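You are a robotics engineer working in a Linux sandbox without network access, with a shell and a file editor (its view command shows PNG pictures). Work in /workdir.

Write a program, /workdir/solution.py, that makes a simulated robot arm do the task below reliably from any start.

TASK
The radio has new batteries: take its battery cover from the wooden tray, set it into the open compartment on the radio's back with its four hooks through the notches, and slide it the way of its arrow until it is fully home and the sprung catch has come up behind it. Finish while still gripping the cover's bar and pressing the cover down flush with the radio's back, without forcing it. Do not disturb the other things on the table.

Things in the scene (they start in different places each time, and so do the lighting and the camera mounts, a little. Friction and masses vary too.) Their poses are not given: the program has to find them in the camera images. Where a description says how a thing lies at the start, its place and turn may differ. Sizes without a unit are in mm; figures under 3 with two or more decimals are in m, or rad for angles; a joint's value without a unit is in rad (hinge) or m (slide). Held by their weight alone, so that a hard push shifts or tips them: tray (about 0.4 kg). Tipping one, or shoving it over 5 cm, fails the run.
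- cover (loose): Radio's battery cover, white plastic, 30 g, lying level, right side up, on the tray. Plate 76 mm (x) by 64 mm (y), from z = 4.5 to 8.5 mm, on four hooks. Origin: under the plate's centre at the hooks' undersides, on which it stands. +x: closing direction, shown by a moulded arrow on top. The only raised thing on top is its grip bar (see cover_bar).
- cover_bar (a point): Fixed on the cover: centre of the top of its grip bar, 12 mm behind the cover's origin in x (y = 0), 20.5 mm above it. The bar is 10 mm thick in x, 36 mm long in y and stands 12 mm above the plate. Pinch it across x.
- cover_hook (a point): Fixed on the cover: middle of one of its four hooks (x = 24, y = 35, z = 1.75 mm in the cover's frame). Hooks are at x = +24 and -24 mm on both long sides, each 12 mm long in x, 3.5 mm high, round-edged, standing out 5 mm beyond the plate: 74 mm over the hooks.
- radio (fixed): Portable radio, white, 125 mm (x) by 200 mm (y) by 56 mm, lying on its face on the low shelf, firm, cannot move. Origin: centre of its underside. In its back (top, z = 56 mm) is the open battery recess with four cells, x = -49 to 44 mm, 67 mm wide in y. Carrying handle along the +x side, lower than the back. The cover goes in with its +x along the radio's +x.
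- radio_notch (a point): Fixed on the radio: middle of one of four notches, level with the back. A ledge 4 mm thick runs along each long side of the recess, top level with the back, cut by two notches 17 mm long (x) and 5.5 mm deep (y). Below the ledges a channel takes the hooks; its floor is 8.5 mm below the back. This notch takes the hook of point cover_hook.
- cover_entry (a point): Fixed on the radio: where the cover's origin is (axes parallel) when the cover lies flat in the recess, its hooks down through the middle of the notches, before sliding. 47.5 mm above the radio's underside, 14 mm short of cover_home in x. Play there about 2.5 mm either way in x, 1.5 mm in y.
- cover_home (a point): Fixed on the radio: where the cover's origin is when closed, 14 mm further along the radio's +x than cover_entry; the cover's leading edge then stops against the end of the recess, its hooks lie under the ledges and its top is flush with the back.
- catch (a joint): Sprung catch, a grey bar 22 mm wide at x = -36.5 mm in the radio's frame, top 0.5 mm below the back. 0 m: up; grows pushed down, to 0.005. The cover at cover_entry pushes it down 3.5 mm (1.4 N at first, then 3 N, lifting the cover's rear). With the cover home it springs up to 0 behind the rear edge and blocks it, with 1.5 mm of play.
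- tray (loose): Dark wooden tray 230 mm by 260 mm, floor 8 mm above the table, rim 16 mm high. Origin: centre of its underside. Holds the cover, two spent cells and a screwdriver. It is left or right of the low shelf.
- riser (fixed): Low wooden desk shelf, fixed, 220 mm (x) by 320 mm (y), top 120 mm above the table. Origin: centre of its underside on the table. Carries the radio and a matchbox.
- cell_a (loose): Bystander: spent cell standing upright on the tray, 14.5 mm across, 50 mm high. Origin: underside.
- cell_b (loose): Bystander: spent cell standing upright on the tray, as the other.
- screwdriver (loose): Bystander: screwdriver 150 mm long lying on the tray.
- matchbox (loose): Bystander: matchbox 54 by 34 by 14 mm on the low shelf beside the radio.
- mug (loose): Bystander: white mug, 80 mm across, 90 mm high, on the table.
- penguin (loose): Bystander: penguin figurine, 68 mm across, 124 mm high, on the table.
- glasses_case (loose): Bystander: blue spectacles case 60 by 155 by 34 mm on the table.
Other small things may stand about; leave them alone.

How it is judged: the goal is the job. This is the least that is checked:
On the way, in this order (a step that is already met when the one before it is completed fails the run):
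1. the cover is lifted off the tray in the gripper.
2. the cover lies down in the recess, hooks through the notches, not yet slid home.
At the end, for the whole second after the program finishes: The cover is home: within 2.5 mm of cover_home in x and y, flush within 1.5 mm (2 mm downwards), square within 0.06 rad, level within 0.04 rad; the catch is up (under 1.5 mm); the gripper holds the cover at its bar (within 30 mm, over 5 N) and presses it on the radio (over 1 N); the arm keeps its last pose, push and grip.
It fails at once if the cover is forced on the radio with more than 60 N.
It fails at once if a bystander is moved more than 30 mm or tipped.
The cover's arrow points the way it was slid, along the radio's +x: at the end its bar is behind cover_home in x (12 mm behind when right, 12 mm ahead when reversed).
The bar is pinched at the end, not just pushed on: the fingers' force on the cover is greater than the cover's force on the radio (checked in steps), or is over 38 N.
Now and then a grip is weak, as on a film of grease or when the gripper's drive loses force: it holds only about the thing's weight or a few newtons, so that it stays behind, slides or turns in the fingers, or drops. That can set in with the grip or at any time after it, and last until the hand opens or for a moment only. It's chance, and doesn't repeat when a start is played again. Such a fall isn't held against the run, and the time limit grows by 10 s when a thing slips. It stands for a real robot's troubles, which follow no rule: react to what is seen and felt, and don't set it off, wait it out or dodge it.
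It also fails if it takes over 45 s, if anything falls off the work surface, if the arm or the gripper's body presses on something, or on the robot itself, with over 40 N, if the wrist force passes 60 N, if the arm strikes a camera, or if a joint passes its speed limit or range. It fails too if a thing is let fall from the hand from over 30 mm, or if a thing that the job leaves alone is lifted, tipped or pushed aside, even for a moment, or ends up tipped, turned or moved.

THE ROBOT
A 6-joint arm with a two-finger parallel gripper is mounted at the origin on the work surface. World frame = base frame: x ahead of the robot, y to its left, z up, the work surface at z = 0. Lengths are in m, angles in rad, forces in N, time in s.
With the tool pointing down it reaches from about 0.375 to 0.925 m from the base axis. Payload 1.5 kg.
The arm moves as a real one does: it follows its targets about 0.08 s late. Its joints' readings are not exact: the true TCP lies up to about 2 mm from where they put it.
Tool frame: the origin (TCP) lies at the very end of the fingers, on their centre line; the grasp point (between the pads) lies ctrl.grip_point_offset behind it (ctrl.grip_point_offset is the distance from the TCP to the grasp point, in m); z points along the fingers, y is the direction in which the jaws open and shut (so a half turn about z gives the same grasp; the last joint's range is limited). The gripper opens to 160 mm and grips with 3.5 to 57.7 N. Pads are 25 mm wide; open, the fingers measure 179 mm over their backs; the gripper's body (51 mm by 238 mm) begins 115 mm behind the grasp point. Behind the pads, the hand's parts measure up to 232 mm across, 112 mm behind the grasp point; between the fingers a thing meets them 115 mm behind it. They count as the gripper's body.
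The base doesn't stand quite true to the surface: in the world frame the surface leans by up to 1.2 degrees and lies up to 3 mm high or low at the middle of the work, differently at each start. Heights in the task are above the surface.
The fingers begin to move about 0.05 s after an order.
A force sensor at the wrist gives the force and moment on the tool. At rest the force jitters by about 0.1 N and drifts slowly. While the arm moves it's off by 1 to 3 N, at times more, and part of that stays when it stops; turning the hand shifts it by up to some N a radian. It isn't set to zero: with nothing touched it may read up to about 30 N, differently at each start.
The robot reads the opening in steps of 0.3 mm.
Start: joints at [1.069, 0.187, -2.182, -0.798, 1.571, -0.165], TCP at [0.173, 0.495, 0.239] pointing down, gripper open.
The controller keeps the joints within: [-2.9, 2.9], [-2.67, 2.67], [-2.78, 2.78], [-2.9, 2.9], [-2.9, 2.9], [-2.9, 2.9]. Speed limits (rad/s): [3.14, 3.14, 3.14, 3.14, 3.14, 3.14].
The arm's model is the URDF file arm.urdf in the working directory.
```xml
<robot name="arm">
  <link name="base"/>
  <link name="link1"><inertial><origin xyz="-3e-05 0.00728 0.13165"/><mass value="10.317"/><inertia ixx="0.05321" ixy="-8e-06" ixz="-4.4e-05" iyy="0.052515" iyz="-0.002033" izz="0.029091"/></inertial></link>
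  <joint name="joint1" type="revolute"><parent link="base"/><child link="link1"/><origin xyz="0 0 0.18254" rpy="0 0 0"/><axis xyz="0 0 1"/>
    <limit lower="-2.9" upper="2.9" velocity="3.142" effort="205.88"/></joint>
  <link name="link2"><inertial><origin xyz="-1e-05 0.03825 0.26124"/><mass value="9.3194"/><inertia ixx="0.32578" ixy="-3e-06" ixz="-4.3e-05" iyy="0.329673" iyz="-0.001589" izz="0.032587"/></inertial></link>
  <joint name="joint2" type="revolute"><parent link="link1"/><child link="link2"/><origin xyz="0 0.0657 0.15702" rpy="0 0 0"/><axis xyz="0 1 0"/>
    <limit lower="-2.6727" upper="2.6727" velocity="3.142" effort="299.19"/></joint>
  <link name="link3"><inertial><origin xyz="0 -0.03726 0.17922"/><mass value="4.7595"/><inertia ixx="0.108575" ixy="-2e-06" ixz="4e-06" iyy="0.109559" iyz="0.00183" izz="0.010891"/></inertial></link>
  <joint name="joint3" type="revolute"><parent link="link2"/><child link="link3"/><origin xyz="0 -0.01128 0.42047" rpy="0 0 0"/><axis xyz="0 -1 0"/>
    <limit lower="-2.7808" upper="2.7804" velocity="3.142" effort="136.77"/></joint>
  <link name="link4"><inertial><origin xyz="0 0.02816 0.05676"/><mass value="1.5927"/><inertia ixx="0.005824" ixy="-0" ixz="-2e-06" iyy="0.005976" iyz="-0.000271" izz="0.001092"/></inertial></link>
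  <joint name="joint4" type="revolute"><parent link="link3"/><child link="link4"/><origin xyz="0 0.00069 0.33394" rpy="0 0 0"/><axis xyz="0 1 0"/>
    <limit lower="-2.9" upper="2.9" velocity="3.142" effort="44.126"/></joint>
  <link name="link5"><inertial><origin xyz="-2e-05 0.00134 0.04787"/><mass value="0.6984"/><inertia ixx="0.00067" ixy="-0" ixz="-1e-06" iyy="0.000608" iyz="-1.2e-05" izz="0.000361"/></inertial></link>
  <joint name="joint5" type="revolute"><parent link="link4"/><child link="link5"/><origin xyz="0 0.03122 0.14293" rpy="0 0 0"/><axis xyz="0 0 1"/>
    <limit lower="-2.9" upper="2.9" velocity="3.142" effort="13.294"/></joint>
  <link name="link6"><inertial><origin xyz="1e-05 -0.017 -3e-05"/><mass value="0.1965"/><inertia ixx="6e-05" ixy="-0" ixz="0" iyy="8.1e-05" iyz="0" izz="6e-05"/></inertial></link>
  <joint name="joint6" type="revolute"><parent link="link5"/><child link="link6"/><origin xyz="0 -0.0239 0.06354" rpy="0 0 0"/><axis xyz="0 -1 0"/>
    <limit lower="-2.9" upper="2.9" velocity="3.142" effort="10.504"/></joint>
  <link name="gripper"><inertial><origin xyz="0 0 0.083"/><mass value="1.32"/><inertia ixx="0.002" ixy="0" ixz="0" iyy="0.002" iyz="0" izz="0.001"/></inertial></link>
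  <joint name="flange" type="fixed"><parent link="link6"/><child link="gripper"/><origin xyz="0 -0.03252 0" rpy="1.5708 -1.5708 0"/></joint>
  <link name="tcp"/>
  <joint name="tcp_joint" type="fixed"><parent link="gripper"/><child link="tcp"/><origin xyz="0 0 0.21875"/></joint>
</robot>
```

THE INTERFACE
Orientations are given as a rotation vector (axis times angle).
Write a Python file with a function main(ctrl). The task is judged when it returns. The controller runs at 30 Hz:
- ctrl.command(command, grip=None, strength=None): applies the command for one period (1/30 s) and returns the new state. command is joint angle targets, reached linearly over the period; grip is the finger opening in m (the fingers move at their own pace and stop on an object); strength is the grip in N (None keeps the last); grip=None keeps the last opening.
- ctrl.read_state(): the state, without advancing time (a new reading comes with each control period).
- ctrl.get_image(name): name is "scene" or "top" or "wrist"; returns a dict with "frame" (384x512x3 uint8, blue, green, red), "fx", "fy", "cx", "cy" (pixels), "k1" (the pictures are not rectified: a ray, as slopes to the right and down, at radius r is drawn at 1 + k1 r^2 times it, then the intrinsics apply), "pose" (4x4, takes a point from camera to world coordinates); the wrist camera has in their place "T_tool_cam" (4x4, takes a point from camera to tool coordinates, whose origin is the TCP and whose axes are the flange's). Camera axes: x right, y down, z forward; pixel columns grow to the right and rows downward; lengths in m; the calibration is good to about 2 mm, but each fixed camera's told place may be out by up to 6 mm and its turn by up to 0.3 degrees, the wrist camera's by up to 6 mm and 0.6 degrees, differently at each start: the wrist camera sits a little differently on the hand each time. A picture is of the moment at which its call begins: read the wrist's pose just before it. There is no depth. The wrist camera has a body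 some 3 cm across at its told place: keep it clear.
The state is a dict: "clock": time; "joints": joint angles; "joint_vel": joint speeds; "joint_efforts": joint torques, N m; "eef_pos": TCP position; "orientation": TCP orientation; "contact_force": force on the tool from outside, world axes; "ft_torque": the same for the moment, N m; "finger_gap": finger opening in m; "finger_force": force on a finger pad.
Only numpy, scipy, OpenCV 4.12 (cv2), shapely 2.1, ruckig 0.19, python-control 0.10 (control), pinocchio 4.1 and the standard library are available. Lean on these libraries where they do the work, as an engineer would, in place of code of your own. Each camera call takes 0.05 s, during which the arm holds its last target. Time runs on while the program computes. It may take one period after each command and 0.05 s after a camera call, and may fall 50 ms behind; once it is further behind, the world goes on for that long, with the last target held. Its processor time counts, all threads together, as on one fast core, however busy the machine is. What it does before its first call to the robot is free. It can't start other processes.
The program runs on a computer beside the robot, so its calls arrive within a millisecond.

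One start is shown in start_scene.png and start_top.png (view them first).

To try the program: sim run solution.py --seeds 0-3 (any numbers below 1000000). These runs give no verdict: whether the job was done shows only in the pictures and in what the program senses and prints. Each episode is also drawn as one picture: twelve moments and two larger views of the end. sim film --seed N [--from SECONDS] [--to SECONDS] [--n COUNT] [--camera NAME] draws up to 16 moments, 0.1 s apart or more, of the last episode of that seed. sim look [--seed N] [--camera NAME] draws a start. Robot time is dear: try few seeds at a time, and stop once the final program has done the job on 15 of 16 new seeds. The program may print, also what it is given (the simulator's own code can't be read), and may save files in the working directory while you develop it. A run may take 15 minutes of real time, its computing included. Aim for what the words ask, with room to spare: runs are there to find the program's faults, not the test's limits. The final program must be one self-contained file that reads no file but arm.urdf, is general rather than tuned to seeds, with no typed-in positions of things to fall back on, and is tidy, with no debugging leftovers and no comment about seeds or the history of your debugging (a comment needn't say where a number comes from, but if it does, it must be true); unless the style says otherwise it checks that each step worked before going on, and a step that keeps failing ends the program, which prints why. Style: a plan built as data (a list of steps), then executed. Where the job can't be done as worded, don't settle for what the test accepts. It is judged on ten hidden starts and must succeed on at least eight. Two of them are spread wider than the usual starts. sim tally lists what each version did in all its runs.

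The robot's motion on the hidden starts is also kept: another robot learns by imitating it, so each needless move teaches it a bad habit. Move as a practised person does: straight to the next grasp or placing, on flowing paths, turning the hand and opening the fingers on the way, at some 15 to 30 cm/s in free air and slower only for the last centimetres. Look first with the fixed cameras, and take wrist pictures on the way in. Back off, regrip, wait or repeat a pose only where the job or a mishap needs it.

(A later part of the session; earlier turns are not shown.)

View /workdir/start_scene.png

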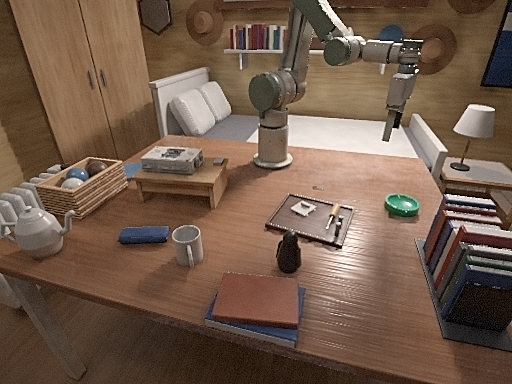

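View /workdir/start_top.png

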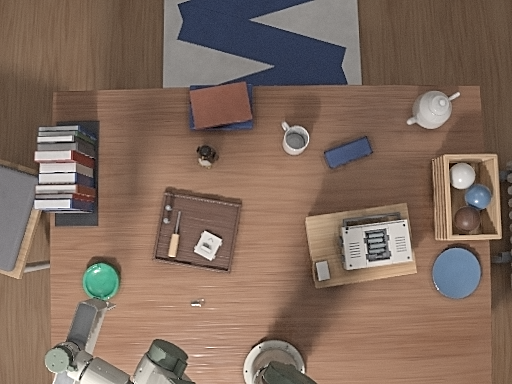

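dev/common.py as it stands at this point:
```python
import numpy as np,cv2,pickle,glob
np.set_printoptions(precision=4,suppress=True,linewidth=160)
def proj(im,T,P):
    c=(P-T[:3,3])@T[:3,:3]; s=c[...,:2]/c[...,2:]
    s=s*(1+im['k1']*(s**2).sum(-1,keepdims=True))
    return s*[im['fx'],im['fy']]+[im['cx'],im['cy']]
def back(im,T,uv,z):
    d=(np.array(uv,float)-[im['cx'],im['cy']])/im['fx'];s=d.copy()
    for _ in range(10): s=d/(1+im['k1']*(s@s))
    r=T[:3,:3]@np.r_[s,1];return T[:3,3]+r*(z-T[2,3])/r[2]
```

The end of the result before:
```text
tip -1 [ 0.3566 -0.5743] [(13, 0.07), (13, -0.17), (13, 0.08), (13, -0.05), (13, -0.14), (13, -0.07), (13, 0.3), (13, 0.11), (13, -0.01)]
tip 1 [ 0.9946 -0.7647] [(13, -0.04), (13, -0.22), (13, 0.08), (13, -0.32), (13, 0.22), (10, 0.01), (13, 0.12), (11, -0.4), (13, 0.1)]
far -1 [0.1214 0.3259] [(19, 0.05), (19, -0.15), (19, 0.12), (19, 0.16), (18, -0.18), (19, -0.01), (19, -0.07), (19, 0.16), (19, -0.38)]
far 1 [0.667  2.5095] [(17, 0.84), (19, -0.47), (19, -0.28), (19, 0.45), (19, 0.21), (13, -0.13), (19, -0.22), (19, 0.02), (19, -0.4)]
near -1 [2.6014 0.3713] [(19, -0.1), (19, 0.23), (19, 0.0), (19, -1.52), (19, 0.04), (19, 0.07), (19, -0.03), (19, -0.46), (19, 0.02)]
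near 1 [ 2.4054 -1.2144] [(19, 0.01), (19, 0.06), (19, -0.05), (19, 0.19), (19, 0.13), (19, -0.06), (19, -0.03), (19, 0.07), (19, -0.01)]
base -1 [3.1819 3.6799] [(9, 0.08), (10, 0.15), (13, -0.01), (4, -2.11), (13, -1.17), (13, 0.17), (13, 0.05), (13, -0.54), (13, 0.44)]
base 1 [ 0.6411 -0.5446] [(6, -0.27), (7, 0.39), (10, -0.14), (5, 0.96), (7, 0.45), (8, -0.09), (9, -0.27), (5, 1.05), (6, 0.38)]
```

```bash
cd /workdir; cat > solution.py <<'E'
"""Take the radio's battery cover from the tray, set it into the recess and slide it home.

The top camera finds the cover and the radio. Wrist pictures taken on the way refine both
poses, the cover's pose in the fingers and the wrist camera's own mount. Seating and sliding
are done by feel. The job itself is PLAN, near the end; REMEDIES says how mishaps are mended.

Units are m, rad, N and s; shapes are written in mm. Poses are 4x4 matrices.
"""
from collections import Counter, deque
from dataclasses import dataclass
from functools import cached_property
from itertools import product
from typing import Callable

import cv2
import numpy as np
import pinocchio as pin
import ruckig
from scipy.linalg import block_diag
from scipy.spatial.transform import Rotation
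from shapely import MultiPoint

cv2.setNumThreads(1)

MM = 1e-3
DT = 1 / 30
UP = np.array([0.0, 0.0, 1.0])

# The things, in their own frames.
TRAY_FLOOR, SHELF_TOP, RADIO_BACK, PLATE_TOP = 8 * MM, 120 * MM, 56 * MM, 8.5 * MM
BAR_X, BAR_THICKNESS = -12 * MM, 10 * MM
ENTRY = np.array([-8, 0, 47.5]) * MM
SLIDE = 14 * MM

# The robot.
WORK_RADIUS = (0.30, 0.925)
SHOULDER_OFFSET = 0.0863
JOINT_RANGE = np.array([2.9, 2.67, 2.78, 2.9, 2.9, 2.9]) - 0.03
JOINT_SPEED = 2.6
LAG = 0.11

# How the job is done.
SPEED, TURN_RADIUS = 0.28, 0.16
OPENING, GRIP = 30 * MM, 42.0
TIP_CLEARANCE = 1.5 * MM
HOVER, SEAT_SPEED, SEATED = 20 * MM, 0.03, 2.5 * MM
PRESS, PUSH, BUMP = 7.0, 9.0, 14.0
TRIES = 4


class Trouble(Exception):
    """A step did not work; `kind` names its entry in REMEDIES, if there is one."""

    def __init__(self, why, kind=None):
        super().__init__(why)
        self.kind = kind


def require(condition, why, kind=None):
    if not condition:
        raise Trouble(why, kind)


# ---------------------------------------------------------------- geometry

inv, norm = np.linalg.inv, np.linalg.norm


def pose(position=(0, 0, 0), turn=(0, 0, 0)):
    result = np.eye(4)
    result[:3, :3] = pin.exp3(np.asarray(turn, float))
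    result[:3, 3] = position
    return result


def nudged(frame, change):
    """`frame` shifted and turned along its own axes by six numbers."""
    return frame @ pose(change[:3], change[3:6])


def moved(frame, points):
    return points @ frame[:3, :3].T + frame[:3, 3]


def heading(frame):
    return np.arctan2(frame[1, 0], frame[0, 0])


def wrap(angle):
    return (angle + np.pi) % (2 * np.pi) - np.pi


def gap_between(goal, frame):
    """Shift and turn, in world axes, that take `frame` to `goal`."""
    return np.r_[goal[:3, 3] - frame[:3, 3], pin.log3(goal[:3, :3] @ frame[:3, :3].T)]


def displaced(frame, gap):
    result = pose(frame[:3, 3] + gap[:3], gap[3:])
    result[:3, :3] = result[:3, :3] @ frame[:3, :3]
    return result


def box(x, y, z):
    return np.array(list(product(x, y, z))) * MM


def span(half, step):
    count = int(round(half / step))
    return np.arange(-count, count + 1) * step


def grid(x=(0,), y=(0,), z=(0,), roll=(0,), pitch=(0,), yaw=(0,)):
    return np.array(list(product(x, y, z, roll, pitch, yaw)), float)


def rounded_path(corners, cut=0.16):
    """Points along a polyline whose corners are rounded off with parabolas."""
    u = np.linspace(0, 1, 30)[:, None]
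    points = [corners[0]]
    for i in range(1, len(corners) - 1):
        ends = []
        for j in (i - 1, i + 1):
            leg = corners[j] - corners[i]
            share = 0.85 if j in (0, len(corners) - 1) else 0.5
            ends.append(corners[i] + leg * min(share, cut / (norm(leg) + 1e-9)))
        points.extend((1 - u) ** 2 * ends[0] + 2 * u * (1 - u) * corners[i] + u ** 2 * ends[1])
    points = np.array(points + [corners[-1]])
    along = np.r_[0, np.cumsum(norm(np.diff(points, axis=0), axis=1))]
    even = np.linspace(0, along[-1], 400)
    return np.column_stack([np.interp(even, along, axis) for axis in points.T])


# ---------------------------------------------------------------- what the things look like
# A shape has one row per sample of an edge: place, direction along it, direction to its dark
# side, and 1 where it is a thin dark line rather than a step in brightness.

PLACE, ALONG, DARK, IS_LINE = slice(0, 3), slice(3, 6), slice(6, 9), 9


def edge(a, b, dark, step=2.0, line=False):
    a, b = np.array(a, float), np.array(b, float)
    length = norm(b - a)
    along = (b - a) / length
    count = max(1, int((length - 3) / step) + 1)
    places = (a + b) / 2 + np.outer(np.arange(count) - (count - 1) / 2, along * step)
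    return np.hstack([places * MM, np.tile([*along, *dark, line], (count, 1))])


def outline(corners, z, step=2.0, line=False):
    """Edges through `corners`, dark on their right."""
    return np.vstack([edge((*a, z), (*b, z), (b[1] - a[1], a[0] - b[0], 0), step, line)
                      for a, b in zip(corners, corners[1:])])


def cover_shape():
    parts = []
    for s in (1, -1):
        parts.append(outline([(31 * s, -32 * s), (38 * s, -32 * s), (38 * s, 32 * s), (31 * s, 32 * s)], 8.5))
        parts.append(outline([(17 * s, 32 * s), (-17 * s, 32 * s)], 8.5))
    arrow = outline([(16.9, -9), (27.4, 0), (16.9, 9)], 8.5, 1.5, line=True)
    return np.vstack(parts + [arrow])


def radio_shape():
    side = [(-49, 33.5), (-40.5, 33.5), (-40.5, 39), (-23.5, 39), (-23.5, 33.5),
            (7.5, 33.5), (7.5, 39), (24.5, 39), (24.5, 33.5), (44, 33.5)]
    recess = outline(side + [(x, -y) for x, y in side[::-1]] + side[:1], 56, 2.5)
    rim = outline([(62, 99.4), (-62, 99.4), (-62, -99.4), (62, -99.4)], 56, 5)
    vents = [outline([(x, 56 * s), (x, 84 * s)], 56, 5, line=True)
             for x in range(-28, 13, 8) for s in (1, -1)]
    screws = [outline([(x + 4 * np.sin(a), y + 4 * np.cos(a)) for a in np.arange(9) * np.pi / 4], 56)
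              for x in (-51.5, 46.5) for y in (87.8, -87.8)]
    return np.vstack([recess, rim, *vents, *screws])


def pad_shape(opening):
    """The dark finger pads in the tool frame; the one at +y is ribbed and looks slimmer."""
    parts = []
    for s, inset, far, near in ((-1, 0.3, -11.7, 10.6), (1, 0.9, -9.5, 12.2)):
        face, back = s * (opening / MM / 2 + inset), s * (opening / MM / 2 + 2.5)
        parts += [edge((-10, face, -0.3), (10, face, -0.3), (0, 0, -1), 1.0),
                  edge((far, face, -5), (far, face, -61), (1, 0, 0), 3.0),
                  edge((near, back, -5), (near, back, -61), (-1, 0, 0), 3.0)]
    return np.vstack(parts)


def hand_boxes(opening):
    """Boxes around the two fingers and the gripper's body, in the tool frame."""
    half = opening / MM / 2
    fingers = [np.vstack([box((-13, 13), (s * half, s * (half + 8)), (0,)),
                          box((-15, 15), (s * half, s * (half + 11)), (-115,))]) for s in (1, -1)]
    return fingers + [box((-26, 26), (-119, 119), (-123, -150))]


COVER, RADIO = cover_shape(), radio_shape()
ARROW = COVER[COVER[:, IS_LINE] == 1]
COVER_BOX = box((-38, 38), (-37, 37), (0, 8.5))
RADIO_BOX = box((-62.5, 80), (-108, 108), (56,))
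REAR_EDGE = outline([(-38, 31), (-38, -31)], 8.5)
HALF_TURN = pose(turn=np.pi * UP)


# ---------------------------------------------------------------- vision

def slope_directions(image, faint):
    """Per pixel, a vector toward the dark side: unit length at clear edges, less at faint ones."""
    image = cv2.GaussianBlur(image, (0, 0), 0.9)
    dx, dy = (cv2.Sobel(image, cv2.CV_32F, *order, scale=-1 / 8) for order in ((1, 0), (0, 1)))
    size = cv2.magnitude(dx, dy) + faint
    return cv2.merge([dx / size, dy / size])


class Picture:
    """One camera picture. A `view` is the pose of a shape in the camera's frame.

    White things stand out from wood in the blue channel, whose cube is about linear in light;
    the pads stand out in the red one.
    """

    def __init__(self, shot, channel=0, gamma=3):
        self.shot = shot
        self.grey = shot["frame"][..., channel].astype(np.float32)
        self.light = cv2.pow(self.grey / 255, gamma)
        self.clear = np.zeros(self.grey.shape, np.uint8)
        self.clear[4:-4, 4:-4] = 1

    @cached_property
    def slopes(self):
        return slope_directions(self.grey, 3.0)

    def project(self, points):
        shot = self.shot
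        depth = np.maximum(points[..., 2], 0.02)
        x, y = points[..., 0] / depth, points[..., 1] / depth
        stretch = 1 + shot["k1"] * np.minimum(x * x + y * y, 2.0)
        return np.stack([shot["fx"] * x * stretch + shot["cx"], shot["fy"] * y * stretch + shot["cy"]], -1)

    def hide(self, view, corners):
        """Leave out the pixels behind a box."""
        hull = cv2.convexHull(self.project(moved(view, corners)).round().astype(np.int32))
        cv2.fillConvexPoly(self.clear, hull, 0)
        cv2.polylines(self.clear, [hull], True, 0, 5)

    def lay_out(self, shape, view):
        """Pixel, unit normal toward the dark side and visibility of each sample."""
        points = moved(view, shape[:, PLACE])
        pixels = self.project(points)
        along, dark = (self.project(points + 1e-5 * shape[:, part] @ view[:3, :3].T) - pixels
                       for part in (ALONG, DARK))
        normals = along[:, ::-1] * [1, -1] / (norm(along, axis=1, keepdims=True) + 1e-12)
        normals *= np.where((normals * dark).sum(1, keepdims=True) < 0, -1, 1)
        visible = cv2.remap(self.clear, pixels[None].astype(np.float32), None, cv2.INTER_NEAREST)[0]
        return pixels, normals, visible > 0

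    def find_edges(self, shape, view, reach):
        """Per sample: the pixel where its edge is, its normal, its contrast and its offset."""
        pixels, normals, visible = self.lay_out(shape, view)
        offsets = span(reach + 2, 0.5)
        across = pixels[:, None] + offsets[:, None] * normals[:, None]
        profile = sum(cv2.remap(self.light, (across + k * normals[:, None, ::-1] * [1, -1]).astype(np.float32),
                                None, cv2.INTER_CUBIC) for k in (-1, 0, 1))
        steps = profile[:, 2:-4] - profile[:, 4:-2]
        dips = (profile[:, :-6] + profile[:, 6:]) / 2 - profile[:, 3:-3]
        response = np.where(shape[:, IS_LINE, None] == 1, dips, steps)
        best = response[:, 1:-1].argmax(1) + 1
        before, peak, after = (response[np.arange(len(best)), best + k] for k in (-1, 0, 1))
        found = visible & (peak >= before) & (peak >= after)
        offset = offsets[best + 3] + found * 0.25 * (before - after) / np.minimum(before - 2 * peak + after, -1e-9)
        contrast = found * np.maximum(peak, 0) / (profile.max(1) + 0.03)
        return pixels + offset[:, None] * normals, normals, contrast, offset

    def support(self, shape, view, reach=1.0, contrast=0.07):
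        """The share of the shape's visible samples that the picture bears out."""
        visible = self.lay_out(shape, view)[2]
        return (self.find_edges(shape, view, reach)[2] > contrast).sum() / max(visible.sum(), 0.3 * len(shape))

    def best_change(self, shape, view, changes):
        """Of the given changes to `view`, the one that best lays the shape's edges on the picture's."""
        shape = shape[shape[:, IS_LINE] == 0]
        _, normals, visible = self.lay_out(shape, view)
        chosen = np.flatnonzero(visible)[::1 + visible.sum() // 90]
        if len(chosen) < 10:
            return np.zeros(6), 0.0
        turns = (view[:3, :3] @ Rotation.from_rotvec(changes[:, 3:]).as_matrix()).astype(np.float32)
        shifts = moved(view, changes[:, :3]).astype(np.float32)
        points = (turns.reshape(-1, 3) @ shape[chosen, PLACE].T.astype(np.float32)).reshape(len(changes), 3, -1)
        pixels = self.project((points + shifts[:, :, None]).transpose(0, 2, 1)).astype(np.float32)
        slopes = cv2.remap(self.slopes, pixels, None, cv2.INTER_LINEAR)
        scores = slopes.reshape(len(changes), -1) @ normals[chosen].ravel().astype(np.float32) / len(chosen)
        return changes[scores.argmax()], float(scores.max())

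    def fit(self, shape, view, prior, change):
        """Robust edge fit, starting at `change` to `view`. Gives the change and its covariance.

        A seventh unknown takes up how much bright areas bleed into dark ones.
        """
        stiffness = block_diag(inv(prior), 1 / 0.2 ** 2)
        unknowns = np.r_[change, 0]
        bleeds = 1 - shape[:, IS_LINE]
        for reach in (3.0, 2.0, 1.5):
            now = nudged(view, unknowns)
            pixels, normals, contrast, _ = self.find_edges(shape, now, reach)

            def across(frame):
                return ((self.project(moved(frame, shape[:, PLACE])) - pixels) * normals).sum(1)

            start, base = unknowns.copy(), across(now)
            jacobian = np.column_stack([(across(nudged(view, start + d)) - base) / 1e-5
                                        for d in 1e-5 * np.eye(7)[:6]] + [bleeds])
            base = base + start[6] * bleeds
            for _ in range(4):
                misfit = base + jacobian @ (unknowns - start)
                weights = np.clip(contrast / 0.15 - 0.3, 0, 1) / (1 + (misfit / (0.3 * reach)) ** 2) ** 2 / 0.5 ** 2
                information = jacobian.T @ (weights[:, None] * jacobian) + stiffness
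                unknowns = unknowns - np.linalg.solve(information, jacobian.T @ (weights * misfit) + stiffness @ unknowns)
        return unknowns[:6], inv(information)[:6, :6]

    def search(self, shape, camera, centre, half, cell, turn_step):
        """The level pose around `centre` at which the shape fits best, and its score.

        The shape is taken to look much the same after half a turn.
        """
        shape = shape[shape[:, IS_LINE] == 0]
        xs, ys = (centre[i] + span(half[i], cell) for i in (0, 1))
        plane = np.stack(np.broadcast_arrays(xs[None], ys[:, None], centre[2] + shape[0, 2]), -1)
        pixels = self.project(moved(inv(camera), plane)).astype(np.float32)
        slopes = slope_directions(cv2.remap(self.grey, pixels, None, cv2.INTER_LINEAR), 4.0)
        slopes *= cv2.remap(self.clear, pixels, None, cv2.INTER_NEAREST)[..., None]
        radius = int(norm(shape[:, :2], axis=1).max() / cell) + 1
        dark = shape[:, DARK] / norm(shape[:, DARK], axis=1, keepdims=True)
        best = (0.0, pose(centre))
        for yaw in np.arange(-np.pi / 2, np.pi / 2, turn_step):
            turn = pose(turn=yaw * UP)
            cells = (moved(turn, shape[:, PLACE]) / cell).round().astype(int) + radius
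            kernel = np.zeros((2 * radius + 1, 2 * radius + 1, 2), np.float32)
            np.add.at(kernel, (cells[:, 1], cells[:, 0]), moved(turn, dark)[:, :2] / len(shape))
            _, score, _, (i, j) = cv2.minMaxLoc(cv2.matchTemplate(slopes, kernel, cv2.TM_CCORR))
            if score > best[0]:
                best = (score, pose((xs[i + radius], ys[j + radius], centre[2]), yaw * UP))
        return best


def variances(shift_mm, turn):
    return np.diag(np.r_[np.multiply(shift_mm, MM), turn] ** 2)


class Belief:
    """A Kalman filter on three poses: wrist camera in the tool, cover, and radio in the world.

    The cover's pose is in the world until it is `held`, then in the tool frame.
    """

    SLOTS = {"camera": slice(0, 6), "cover": slice(6, 12), "radio": slice(12, 18)}

    def __init__(self, camera, cover, radio):
        self.poses = {"camera": camera, "cover": cover, "radio": radio}
        self.held = False
        placing = variances((8, 8, 1), (0.002, 0.002, 0.05))
        self.covariance = block_diag(variances((4, 4, 4), (0.006,) * 3), placing, placing)
        # Both things stand on one surface, so they share its lean and its height.
        middle = (cover[:3, 3] + radio[:3, 3]) / 2 * [1, 1, 0]
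        surface = np.vstack([np.zeros((6, 6))] + [pin.SE3(inv(thing) @ pose(middle)).action for thing in (cover, radio)])
        self.covariance += surface @ variances((0, 0, 3), (0.012, 0.012, 0)) @ surface.T

    def reset(self, name, value, covariance, axes=range(6)):
        """Set a pose, and forget what was known of it along the given axes."""
        self.poses[name] = value
        rows = self.SLOTS[name].start + np.array(axes)
        self.covariance[rows] = self.covariance[:, rows] = 0
        self.covariance[rows, rows] = np.diag(covariance)[list(axes)]

    def loosen(self, name, covariance):
        self.covariance[self.SLOTS[name], self.SLOTS[name]] += covariance

    def view(self, name, tool):
        """The pose of "hand", "cover" or "radio" in the wrist camera's frame."""
        from_tool = inv(self.poses["camera"])
        if name == "hand":
            return from_tool
        return from_tool @ (np.eye(4) if name == "cover" and self.held else inv(tool)) @ self.poses[name]

    def observe(self, name, shape, picture, tool, noise, changes=None, least=0.5):
        """Fit a shape in a wrist picture and, if the picture bears it out, learn from that."""
        view = self.view(name, tool)
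        effect = np.zeros((6, 18))
        effect[:, :6] = -pin.SE3(inv(view)).action
        if name in self.SLOTS:
            effect[:, self.SLOTS[name]] = np.eye(6)
        prior = effect @ self.covariance @ effect.T + noise
        start = np.zeros(6) if changes is None else picture.best_change(shape, view, changes)[0]
        change, posterior = picture.fit(shape, view, prior, start)
        if picture.support(shape, nudged(view, change)) < least:
            return False
        gain = self.covariance @ effect.T @ inv(prior)
        self.covariance -= gain @ (prior - posterior) @ gain.T
        for key, slot in self.SLOTS.items():
            self.poses[key] = nudged(self.poses[key], gain[slot] @ change)
        return True


# ---------------------------------------------------------------- motion

class Arm:
    """Cartesian motion and feel. `target` is the commanded tool pose, `tool` the measured one."""

    def __init__(self, ctrl):
        self.model = pin.buildModelFromUrdf("arm.urdf")
        self.data = self.model.createData()
        self.tcp = self.model.getFrameId("tcp")
        self.ctrl = ctrl
        self.state = ctrl.read_state()
        self.joints = np.array(self.state["joints"])
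        self.target = self.tool
        self.velocity = np.zeros(6)
        self.opening = self.state["finger_gap"]
        self.forces = deque([np.array(self.state["contact_force"])], maxlen=4)
        self.tare()

    @property
    def tool(self):
        return pose(self.state["eef_pos"], self.state["orientation"])

    @property
    def force(self):
        return self.forces[-1] - self.zero

    def tare(self):
        self.zero = np.mean(self.forces, axis=0)

    def solve(self, target):
        joints = self.joints.copy()
        for _ in range(3):
            jacobian = pin.computeFrameJacobian(self.model, self.data, joints, self.tcp, pin.LOCAL_WORLD_ALIGNED)
            pin.framesForwardKinematics(self.model, self.data, joints)
            error = gap_between(target, self.data.oMf[self.tcp].homogeneous)
            joints += np.linalg.solve(jacobian.T @ jacobian + 1e-5 * np.eye(6), jacobian.T @ error)
        return np.clip(joints, -JOINT_RANGE, JOINT_RANGE)

    def step(self, target):
        """Command one control period."""
        change = self.solve(target) - self.joints
        self.joints = self.joints + change / max(1, abs(change).max() / (JOINT_SPEED * DT))
        self.velocity = gap_between(target, self.target) / DT
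        self.target = target
        self.state = self.ctrl.command(self.joints, grip=self.opening, strength=GRIP)
        self.forces.append(np.array(self.state["contact_force"]))

    def wait(self, seconds, until=lambda: False):
        for _ in range(round(seconds / DT)):
            if until():
                break
            self.step(self.target)

    def brake(self):
        while norm(self.velocity[:3]) > 0.03:
            self.step(displaced(self.target, 0.7 * self.velocity * DT))

    def wrist_angle(self, goal):
        """Joint 6 for a tool pose that points about down, and the tool's turn to get there."""
        def bearing(frame):
            x, y = frame[:2, 3]
            return np.arctan2(y, x) - np.arcsin(SHOULDER_OFFSET / np.hypot(x, y))

        unturned = self.joints[5] + bearing(goal) - bearing(self.target)
        angle = wrap(unturned - heading(goal) + heading(self.target))
        return angle, unturned - angle

    def travel(self, goal, height=None, rise=True, looks=(), look=None, watch=None, end_speed=0.0):
        """Move to `goal()` on one flowing path, by way of the given height if there is one.

        `look()` is called at each of the distances `looks` from the end (or from the start, if
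        negative) and may move the goal; the path then bends to it. `watch()` runs every period.
        """
        start, planned = self.target, goal()
        corners = [start[:3, 3], planned[:3, 3]]
        if height is not None:
            corners[1:1] = [np.r_[c[:2], height] for c in (corners if rise else corners[1:])]
        points = rounded_path(corners)
        legs = norm(np.diff(points, axis=0), axis=1)
        covered = np.r_[0, np.cumsum(legs)]

        # The hand turns between leaving and arriving, the way round that joint 6 allows.
        yaw = self.wrist_angle(planned)[1]
        tilt = gap_between(planned, pose(turn=yaw * UP) @ start)[3:]
        first, last = (0, 1) if height is None else (0.08 if rise else 0, 0.8)
        u = np.clip((np.linspace(0, 1, len(points)) - first) / (last - first), 0, 1)
        turned = u * u * (3 - 2 * u)
        effort = np.r_[0, np.cumsum(np.hypot(legs, TURN_RADIUS * np.hypot(yaw, norm(tilt)) * np.diff(turned)))]

        wish = ruckig.InputParameter(1)
        wish.current_position, wish.target_position, wish.target_velocity = [0], [effort[-1] + 1e-6], [end_speed]
        wish.max_velocity, wish.max_acceleration, wish.min_acceleration, wish.max_jerk = [SPEED], [0.8], [-0.35], [4.0]
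        timing = ruckig.Trajectory(1)
        ruckig.Ruckig(1).calculate(wish, timing)

        marks = deque(sorted({-d if d < 0 else max(covered[-1] - d, 0) for d in looks}))
        time, lead, easing, bend = 0.0, 0.0, np.zeros(6), np.zeros(6)
        while time < timing.duration or (end_speed == 0 and abs(gap_between(goal(), self.target)[:3]).max() > 0.3 * MM):
            # The target stands still during a picture, so it runs ahead just before and after.
            due = marks and np.interp(timing.at_time(min(time + DT, timing.duration))[0][0], effort, covered) >= marks[0]
            time, lead = time + DT + (0.02 if due else lead), 0.02 if due else 0.0
            s = timing.at_time(min(time, timing.duration))[0][0]
            share = np.interp(s, effort, turned)
            target = pose(turn=share * tilt) @ pose(turn=share * yaw * UP) @ start
            target[:3, 3] = [np.interp(s, effort, axis) for axis in points.T]
            easing += 0.4 * (gap_between(goal(), planned) - easing)
            bend += 0.4 * (easing - bend)
            self.step(displaced(target, bend))
            self.zero += 0.05 * self.force
            require(norm(self.force) < BUMP, "the hand bumped into something", "bump")
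            if watch:
                watch()
            if due:
                marks.popleft()
                look()
E
```

```bash
cd /workdir; for s in $(seq 12 47); do sim look --seed $s --camera top; done | tail -1; ls pics | wc -l
```

```text
picture: /workdir/pics/look_50.png
51
```

```bash
cd /workdir; cat >> solution.py <<'E'


# ---------------------------------------------------------------- the steps

# How far one picture may mislead, beyond its pixel noise, and how far to search around a guess.
PAD_NOISE = variances((0.5, 0.2, 0.4), (0.004, 0.004, 0.002))
COVER_NOISE = variances((0.2, 0.2, 0.3), (0.03, 0.03, 0.002))
RADIO_NOISE = variances((0.2, 0.2, 0.3), (0.003, 0.003, 0.001))
PAD_CHANGES = grid(span(9 * MM, MM), span(9 * MM, MM), span(6 * MM, 3 * MM))
PLACE_CHANGES = grid(span(20 * MM, 2 * MM), span(20 * MM, 2 * MM), yaw=span(0.04, 0.04))
TOP_CHANGES = grid(span(7.5 * MM, 1.5 * MM), span(7.5 * MM, 1.5 * MM), yaw=span(0.12, 0.02))
FALL_CHANGES = grid(span(3 * MM, 1.5 * MM), span(3 * MM, 1.5 * MM), span(16 * MM, 8 * MM),
                    span(0.3, 0.3), span(0.3, 0.3), span(0.06, 0.06))
SLIP_CHANGES = grid(y=span(15 * MM, 1.5 * MM), z=np.arange(-10, 3, 2) * MM, roll=span(0.6, 0.1))


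class Job:
    """The steps of the job, and what they have found out so far."""

    def __init__(self, ctrl):
        self.ctrl = ctrl
        self.arm = Arm(ctrl)
        self.belief = None
        self.side = 1              # the side of the cover that the wrist camera is on
        self.picked_at = None      # the tool's pose at the last pinch
        self.cover_seen = self.radio_seen = False
        self.aim = np.zeros(3)     # the cover's commanded offset from the entry, in the radio's axes

    # ---- poses

    @property
    def cover(self):
        return self.belief.poses["cover"]

    @property
    def radio(self):
        return self.belief.poses["radio"]

    @property
    def radio_top(self):
        return self.radio[2, 3] + RADIO_BACK

    def grasp(self, cover, side):
        """The tool's pose for pinching the bar of a cover."""
        grip = pose((BAR_X, 0, PLATE_TOP + TIP_CLEARANCE))
        grip[:3, :3] = [[0, side, 0], [side, 0, 0], [0, 0, -1]]
        return cover @ grip

    def holding_at(self, offset):
        """The tool's pose that holds the cover square to the radio, at an offset from the entry."""
        return self.radio @ pose(ENTRY + offset) @ inv(self.cover)

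    def offset(self, tool):
        """Where a tool pose puts the held cover, from the entry, in the radio's axes."""
        return (inv(self.radio) @ tool @ self.cover)[:3, 3] - ENTRY

    # ---- looking

    def wrist_picture(self):
        self.arm.state = self.ctrl.read_state()
        picture = Picture(self.ctrl.get_image("wrist"))
        for corners in hand_boxes(self.arm.state["finger_gap"]):
            picture.hide(self.belief.view("hand", self.arm.tool), corners)
        return picture

    def arrow_support(self, picture, turn=np.eye(4)):
        return picture.support(ARROW, self.belief.view("cover", self.arm.tool) @ turn)

    def look_at_cover(self):
        picture, belief = self.wrist_picture(), self.belief
        changes = None if self.cover_seen else PLACE_CHANGES
        if not belief.observe("cover", COVER, picture, self.arm.tool, COVER_NOISE, changes) or self.cover_seen:
            return
        forward, backward = self.arrow_support(picture), self.arrow_support(picture, HALF_TURN)
        self.cover_seen = max(forward, backward) > 0.5
        if self.cover_seen and backward > forward:
            belief.reset("cover", self.cover @ HALF_TURN, variances((2, 2, 3), (0.012, 0.012, 0.02)))
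            raise Trouble("the cover's arrow points the other way", "reversed")

    def look_in_hand(self, picture):
        """Follow the cover in the fingers; it can only slide or turn in the plane of the pads."""
        belief, tool = self.belief, self.arm.tool
        belief.loosen("cover", variances((0, 0.1, 0.1), (0, 0, 0)))
        if self.arrow_support(picture) > 0.5:
            belief.observe("cover", COVER, picture, tool, COVER_NOISE, least=0.7)
            return
        belief.loosen("cover", variances((0, 8, 5), (0.3, 0, 0)))
        belief.observe("cover", COVER, picture, tool, COVER_NOISE, SLIP_CHANGES, least=0.4)
        print("The cover has shifted in the fingers.")
        upright = -self.cover[2, 2] > np.cos(0.35)
        require(upright and self.arrow_support(picture) > 0.5, "the cover is askew in the fingers", "askew")

    def look_at_radio(self, picture):
        belief, tool = self.belief, self.arm.tool
        picture.hide(belief.view("cover", tool), COVER_BOX)
        if picture.lay_out(RADIO, belief.view("radio", tool))[2].mean() > 0.3:
            belief.loosen("radio", variances((0.2, 0.2, 0.2), (0, 0, 0.0005)))
            changes = None if self.radio_seen else PLACE_CHANGES
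            self.radio_seen |= belief.observe("radio", RADIO, picture, tool, RADIO_NOISE, changes, least=0.6)

    def look_at_both(self):
        picture = self.wrist_picture()
        self.look_in_hand(picture)
        self.look_at_radio(picture)

    # ---- feeling

    def firm_grip(self):
        return self.arm.state["finger_force"] > 0.5 * GRIP

    def check_hold(self):
        require(self.arm.state["finger_gap"] > 0.6 * BAR_THICKNESS, "the cover has left the fingers", "lost")

    def load(self):
        """The force that the cover puts on the radio, in the radio's axes."""
        return -self.radio[:3, :3].T @ self.arm.force

    def yield_to(self, load, speeds):
        """One period of moving the cover toward a wanted load, within a speed per axis."""
        velocity = np.clip(COMPLIANCE * (np.asarray(load) - self.load()), -np.asarray(speeds), speeds)
        self.move_cover(velocity)

    def move_cover(self, velocity):
        self.aim = self.aim + np.asarray(velocity) * DT
        self.arm.step(self.holding_at(self.aim))
        self.check_hold()
        require(norm(self.load()) < 35, "the cover takes too much force", "jammed")

    # ---- the job

    def survey(self):
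        """Find both things with the top camera, and the wrist camera's mount from the pads."""
        top = Picture(self.ctrl.get_image("top"))
        camera = top.shot["pose"]
        found = {}
        for name, shape, height, cell, turn_step in (("radio", RADIO, SHELF_TOP, 6 * MM, 0.1),
                                                     ("cover", COVER, TRAY_FLOOR, 4 * MM, 0.2)):
            _, rough = top.search(shape, camera, (0.58, 0, height), (0.42, 0.72), cell, turn_step)
            options = [(*top.best_change(shape, inv(camera) @ way, TOP_CHANGES), way) for way in (rough, rough @ HALF_TURN)]
            change, score, way = max(options, key=lambda option: option[1])
            require(score > 0.35, f"the top camera does not show the {name}", "unseen")
            found[name] = nudged(way, change)
        # The arrow is too small to see from the top; the first wrist picture checks this guess.
        if found["cover"][:3, 0] @ found["radio"][:3, 0] < 0:
            found["cover"] = found["cover"] @ HALF_TURN

        wrist = Picture(self.ctrl.get_image("wrist"), channel=2, gamma=1)
        self.belief = Belief(wrist.shot["T_tool_cam"], **found)
        pads = pad_shape(self.arm.state["finger_gap"])
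        require(self.belief.observe("hand", pads, wrist, self.arm.tool, PAD_NOISE, PAD_CHANGES),
                "the wrist camera does not show the finger pads", "unseen")

    def reach(self):
        """Bring the open fingers down around the bar, looking on the way in."""
        arm = self.arm
        turns = {}
        for side in (1, -1):
            (at_cover, turn), (at_radio, _) = (arm.wrist_angle(self.grasp(frame, side))
                                               for frame in (self.cover, self.radio @ pose(ENTRY)))
            if max(abs(at_cover), abs(at_radio)) < JOINT_RANGE[5] - 0.08:
                turns[side] = abs(turn)
        require(turns, "no grip on the bar suits the range of joint 6")
        self.side = min(turns, key=turns.get)
        grasp = self.grasp(self.cover, self.side)
        require(WORK_RADIUS[0] < norm(grasp[:2, 3]) < WORK_RADIUS[1], "the cover is out of reach")
        body, radio = moved(grasp, hand_boxes(OPENING)[-1]), moved(self.radio, RADIO_BOX)
        require(body[:, 2].min() > self.radio_top or MultiPoint(body).convex_hull.disjoint(MultiPoint(radio).convex_hull),
                "the radio is in the way of the hand")

        def watch():
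            near = norm(arm.target[:3, 3] - self.cover[:3, 3]) < 0.04
            require(self.cover_seen or not near, "the cover is not where it was expected", "lost")

        arm.opening = OPENING
        arm.travel(lambda: self.grasp(self.cover, self.side), max(arm.target[2, 3], grasp[2, 3] + 0.02), rise=False,
                   looks=(0.16, 0.10, 0.05), look=self.look_at_cover, watch=watch)
        arm.wait(0.4, until=lambda: norm(arm.tool[:3, 3] - arm.target[:3, 3]) < 1.5 * MM)

    def pinch(self):
        """Close on the bar. The pads centre it and turn it square to them."""
        arm = self.arm
        arm.opening = 0.0
        arm.wait(0.8, until=lambda: arm.state["finger_force"] > 0.8 * GRIP)
        require(abs(arm.state["finger_gap"] - BAR_THICKNESS) < 2.5 * MM, "the fingers did not close on the bar", "lost")
        require(self.firm_grip(), "the grip is weak", "weak")
        self.picked_at = arm.tool
        lying = inv(arm.tool) @ self.cover
        x_axis = np.array([0, self.side, 0.0])
        z_axis = lying[:3, 2] * [1, 0, 1] / norm(lying[[0, 2], 2])
        bar = np.array([BAR_X, 0, PLATE_TOP])
        held = np.eye(4)
        held[:3, :3] = np.column_stack([x_axis, np.cross(z_axis, x_axis), z_axis])
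        held[:3, 3] = moved(lying, bar) * [1, 0, 1] - held[:3, :3] @ bar
        self.belief.reset("cover", held, variances((0.2, 0, 0), (0, 0.002, 0.002)), axes=(0, 4, 5))
        self.belief.loosen("cover", variances((0, 0.4, 0.4), (0.002, 0, 0)))
        self.belief.held = True

    def carry(self):
        """Lift the cover and bring it just above the notches, looking on the way."""
        arm = self.arm

        def watch():
            self.check_hold()
            just_lifted = norm(arm.tool[:3, 3] - self.picked_at[:3, 3]) < 0.04
            require(self.firm_grip() or not just_lifted, "the grip has gone weak", "askew")

        distance = norm(self.offset(arm.target)[:2])
        height = self.radio_top + min(0.08, 0.04 + 0.3 * distance)
        arm.travel(lambda: self.holding_at(HOVER * UP), height, looks=(-0.07, 0.19, 0.11, 0.05, 0.008),
                   look=self.look_at_both, watch=watch, end_speed=SEAT_SPEED)
        require(self.radio_seen, "the wrist camera does not show the radio", "jammed")

    def seat(self):
        """Lower the hooks through the notches until they press on the channel's floor."""
        arm = self.arm
        self.aim = self.offset(arm.target)
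        while self.load()[2] > -PRESS + 1.5 or self.offset(arm.tool)[2] > PLATE_TOP + 4 * MM:
            if self.offset(arm.tool)[2] > PLATE_TOP + 4 * MM:
                arm.tare()
            require(self.aim[2] > -0.015, "the cover meets no floor", "jammed")
            self.move_cover([*(-10 * self.aim[:2]), -np.interp(self.aim[2], (0, 4 * MM), (0.006, SEAT_SPEED * .7))])
        for _ in range(15):
            self.yield_to((0, 0, -PRESS), (0, 0, 0.01))
        require(self.offset(arm.tool)[2] < SEATED, "the hooks rest on the ledges", "jammed")

    def slide(self):
        arm = self.arm
        for _ in range(60):
            load = self.load()
            if load[0] > PUSH:
                break
            self.move_cover([np.interp(self.aim[0], (SLIDE - 4 * MM, SLIDE), (0.02, 0.006)),
                             -COMPLIANCE * load[1], COMPLIANCE * (-PRESS - load[2])])
        for _ in range(20):
            self.yield_to((3, 0, -PRESS), (0.01, 0.01, 0.01))
        self.wrist_picture()
        arm.wait(1)


COMPLIANCE = 0.3 * MM


def main(ctrl):
    job = Job(ctrl)
    for s in (job.survey, job.reach, job.pinch, job.carry, job.seat, job.slide):
        s()
        print(s.__name__, job.arm.state["clock"], job.belief.poses)
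E
cat > dev/ttop.py <<'E'
import sys,time;sys.path[:0]=['dev','.']
from common import *
import solution as S
d=pickle.load(open(sorted(glob.glob('data/p0*'))[0],'rb'))
O=[]
for i in list(range(1,13))+list(range(15,51)):
    shot=dict(d['top']);shot['frame']=f=cv2.imread(f'pics/look_{i}.png');cam=shot['pose'];t=time.process_time()
    top=S.Picture(shot);out=[];f=f.copy()
    for name, shape, height, cell, ts in (("radio", S.RADIO, .12, .006, 0.1),("cover", S.COVER, .008, .004, 0.2)):
        sc,r=top.search(shape,cam,(.58,0,height),(.42,.72),cell,ts)
        o=[(*top.best_change(shape,S.inv(cam)@w,S.TOP_CHANGES),w) for w in(r,r@S.HALF_TURN)]
        c,s,w=max(o,key=lambda o:o[1]);T=S.nudged(w,c)
        t2=S.Picture(shot);t2.hide(S.inv(cam)@T,S.box((-70,70),(-70,70),(8,)) if name=='cover' else S.box((-70,70),(-110,110),(56,)))
        out+=[name,'%.2f 2nd %.2f fine %.2f %.2f'%(sc,t2.search(shape,cam,(.58,0,height),(.42,.72),cell,ts)[0],o[0][1],o[1][1]),T[:2,3].round(2),'%.2f'%S.heading(T)]
    print(i,*out,'%.2f'%(time.process_time()-t))
E
python3 dev/ttop.py
```

```text
1 radio 0.69 2nd 0.40 fine 0.85 0.75 [0.46 0.29] -0.05 cover 0.89 2nd 0.73 fine 0.93 0.93 [ 0.45 -0.17] 2.77 0.70
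2 radio 0.67 2nd 0.40 fine 0.81 0.69 [ 0.56 -0.3 ] 0.11 cover 0.89 2nd 0.72 fine 0.91 0.91 [0.57 0.11] 0.21 0.70
3 radio 0.68 2nd 0.30 fine 0.84 0.75 [0.45 0.2 ] -0.19 cover 0.88 2nd 0.64 fine 0.92 0.92 [ 0.48 -0.38] -0.33 0.71
4 radio 0.69 2nd 0.39 fine 0.85 0.74 [ 0.42 -0.31] 0.01 cover 0.88 2nd 0.73 fine 0.91 0.92 [0.44 0.24] 2.51 0.71
5 radio 0.69 2nd 0.36 fine 0.84 0.75 [0.61 0.23] -0.17 cover 0.88 2nd 0.74 fine 0.92 0.92 [ 0.66 -0.17] 0.09 0.71
6 radio 0.69 2nd 0.42 fine 0.83 0.71 [ 0.42 -0.35] -0.11 cover 0.87 2nd 0.74 fine 0.92 0.92 [0.42 0.29] 3.03 0.70
7 radio 0.70 2nd 0.40 fine 0.81 0.70 [0.39 0.25] -0.25 cover 0.88 2nd 0.71 fine 0.92 0.91 [ 0.44 -0.17] 0.05 0.71
8 radio 0.70 2nd 0.34 fine 0.87 0.75 [ 0.46 -0.22] -0.23 cover 0.88 2nd 0.70 fine 0.92 0.92 [0.57 0.17] 2.97 0.70
9 radio 0.68 2nd 0.43 fine 0.84 0.73 [0.51 0.21] -0.03 cover 0.87 2nd 0.73 fine 0.91 0.92 [ 0.53 -0.31] -2.79 0.70
10 radio 0.68 2nd 0.37 fine 0.84 0.73 [ 0.45 -0.31] -0.09 cover 0.85 2nd 0.76 fine 0.91 0.91 [0.48 0.17] 3.07 0.70
11 radio 0.68 2nd 0.33 fine 0.85 0.73 [0.48 0.21] -0.07 cover 0.86 2nd 0.66 fine 0.92 0.92 [ 0.53 -0.28] 3.05 0.70
12 radio 0.67 2nd 0.34 fine 0.85 0.72 [0.4  0.24] -0.11 cover 0.86 2nd 0.76 fine 0.91 0.92 [ 0.41 -0.33] -2.79 0.70
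15 radio 0.71 2nd 0.35 fine 0.85 0.75 [ 0.62 -0.32] -0.29 cover 0.89 2nd 0.76 fine 0.92 0.92 [0.6  0.17] 0.01 0.71
16 radio 0.69 2nd 0.34 fine 0.84 0.74 [ 0.47 -0.23] -0.23 cover 0.86 2nd 0.73 fine 0.91 0.91 [0.58 0.2 ] 2.73 0.70
17 radio 0.69 2nd 0.34 fine 0.85 0.74 [ 0.6  -0.27] 0.21 cover 0.88 2nd 0.69 fine 0.91 0.91 [0.59 0.2 ] 0.05 0.70
18 radio 0.68 2nd 0.37 fine 0.85 0.74 [0.58 0.29] -0.13 cover 0.87 2nd 0.77 fine 0.91 0.91 [ 0.57 -0.29] -0.19 0.70
19 radio 0.71 2nd 0.30 fine 0.85 0.72 [ 0.53 -0.22] -0.19 cover 0.88 2nd 0.63 fine 0.91 0.91 [0.39 0.25] -2.53 0.69
20 radio 0.68 2nd 0.38 fine 0.84 0.75 [0.48 0.18] -0.23 cover 0.86 2nd 0.74 fine 0.91 0.91 [ 0.48 -0.24] 2.83 0.70
21 radio 0.69 2nd 0.32 fine 0.85 0.71 [ 0.45 -0.29] 0.03 cover 0.87 2nd 0.75 fine 0.92 0.92 [0.44 0.06] -0.31 0.70
22 radio 0.71 2nd 0.37 fine 0.86 0.76 [ 0.41 -0.32] -0.21 cover 0.87 2nd 0.74 fine 0.91 0.91 [0.42 0.25] -0.43 0.70
23 radio 0.68 2nd 0.35 fine 0.83 0.72 [ 0.45 -0.35] -0.09 cover 0.87 2nd 0.72 fine 0.91 0.91 [0.59 0.11] 0.15 0.70
24 radio 0.67 2nd 0.41 fine 0.82 0.71 [0.45 0.22] 0.03 cover 0.87 2nd 0.73 fine 0.92 0.92 [ 0.46 -0.17] 2.91 0.69
25 radio 0.69 2nd 0.39 fine 0.85 0.73 [ 0.53 -0.23] 0.05 cover 0.90 2nd 0.72 fine 0.92 0.92 [0.51 0.07] 0.03 0.70
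26 radio 0.69 2nd 0.33 fine 0.85 0.73 [0.47 0.15] -0.33 cover 0.89 2nd 0.62 fine 0.92 0.92 [ 0.51 -0.36] -0.59 0.69
27 radio 0.68 2nd 0.42 fine 0.84 0.74 [ 0.47 -0.28] 0.19 cover 0.89 2nd 0.74 fine 0.92 0.92 [0.44 0.12] -0.01 0.70
28 radio 0.57 2nd 0.44 fine 0.73 0.66 [0.39 0.26] -0.07 cover 0.89 2nd 0.70 fine 0.91 0.91 [ 0.48 -0.26] 0.03 0.69
29 radio 0.67 2nd 0.35 fine 0.84 0.75 [0.54 0.15] 0.27 cover 0.87 2nd 0.74 fine 0.91 0.91 [ 0.6  -0.34] -0.39 0.69
30 radio 0.70 2nd 0.39 fine 0.84 0.73 [ 0.63 -0.34] 0.07 cover 0.88 2nd 0.75 fine 0.91 0.90 [0.56 0.08] 0.01 0.70
31 radio 0.69 2nd 0.40 fine 0.83 0.72 [0.64 0.22] -0.05 cover 0.88 2nd 0.73 fine 0.92 0.92 [ 0.59 -0.36] 2.99 0.70
32 radio 0.72 2nd 0.37 fine 0.84 0.70 [0.4 0.2] 0.13 cover 0.89 2nd 0.71 fine 0.92 0.92 [ 0.42 -0.38] -2.71 0.70
33 radio 0.68 2nd 0.32 fine 0.84 0.74 [0.42 0.19] 0.23 cover 0.85 2nd 0.66 fine 0.90 0.90 [ 0.51 -0.16] -0.49 0.70
34 radio 0.70 2nd 0.30 fine 0.85 0.72 [ 0.45 -0.25] 0.11 cover 0.87 2nd 0.68 fine 0.91 0.91 [0.57 0.05] 0.29 0.70
35 radio 0.68 2nd 0.35 fine 0.84 0.71 [ 0.52 -0.27] -0.03 cover 0.86 2nd 0.68 fine 0.90 0.90 [0.49 0.23] -2.97 0.70
36 radio 0.71 2nd 0.32 fine 0.85 0.73 [ 0.47 -0.35] -0.27 cover 0.86 2nd 0.73 fine 0.92 0.92 [0.55 0.05] 3.05 0.71
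37 radio 0.68 2nd 0.31 fine 0.84 0.73 [0.44 0.3 ] 0.19 cover 0.86 2nd 0.66 fine 0.92 0.92 [ 0.49 -0.18] 2.91 0.70
38 radio 0.68 2nd 0.34 fine 0.84 0.72 [ 0.43 -0.26] 0.39 cover 0.87 2nd 0.75 fine 0.91 0.91 [0.6  0.09] 0.37 0.71
39 radio 0.67 2nd 0.43 fine 0.82 0.73 [0.46 0.19] 0.03 cover 0.88 2nd 0.76 fine 0.92 0.92 [ 0.53 -0.19] -2.57 0.70
40 radio 0.71 2nd 0.37 fine 0.85 0.74 [ 0.39 -0.3 ] 0.01 cover 0.88 2nd 0.72 fine 0.92 0.92 [0.55 0.23] 3.01 0.71
41 radio 0.68 2nd 0.35 fine 0.85 0.75 [0.44 0.25] 0.15 cover 0.87 2nd 0.74 fine 0.91 0.91 [ 0.58 -0.37] 0.03 0.71
42 radio 0.71 2nd 0.40 fine 0.86 0.75 [ 0.39 -0.28] -0.19 cover 0.89 2nd 0.73 fine 0.91 0.91 [0.46 0.28] 0.23 0.70
43 radio 0.70 2nd 0.36 fine 0.86 0.73 [ 0.53 -0.27] -0.11 cover 0.88 2nd 0.71 fine 0.92 0.92 [0.59 0.09] 2.75 0.71
44 radio 0.68 2nd 0.40 fine 0.85 0.74 [0.44 0.26] 0.09 cover 0.88 2nd 0.70 fine 0.92 0.92 [ 0.43 -0.16] 2.99 0.71
45 radio 0.68 2nd 0.41 fine 0.83 0.74 [0.55 0.24] 0.13 cover 0.88 2nd 0.73 fine 0.92 0.92 [ 0.4  -0.17] -2.77 0.71
46 radio 0.67 2nd 0.38 fine 0.82 0.69 [0.51 0.19] 0.05 cover 0.87 2nd 0.72 fine 0.91 0.91 [ 0.52 -0.28] -0.11 0.70
47 radio 0.67 2nd 0.36 fine 0.84 0.72 [0.49 0.22] 0.37 cover 0.89 2nd 0.70 fine 0.92 0.92 [ 0.56 -0.2 ] 2.75 0.70
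48 radio 0.68 2nd 0.43 fine 0.85 0.74 [0.51 0.27] 0.23 cover 0.87 2nd 0.73 fine 0.91 0.91 [ 0.65 -0.29] -0.39 0.70
49 radio 0.66 2nd 0.36 fine 0.85 0.73 [0.45 0.09] 0.19 cover 0.86 2nd 0.73 fine 0.91 0.91 [ 0.52 -0.32] 3.03 0.70
50 radio 0.69 2nd 0.40 fine 0.85 0.74 [0.49 0.26] -0.11 cover 0.89 2nd 0.72 fine 0.92 0.92 [ 0.55 -0.34] -2.87 0.70
```

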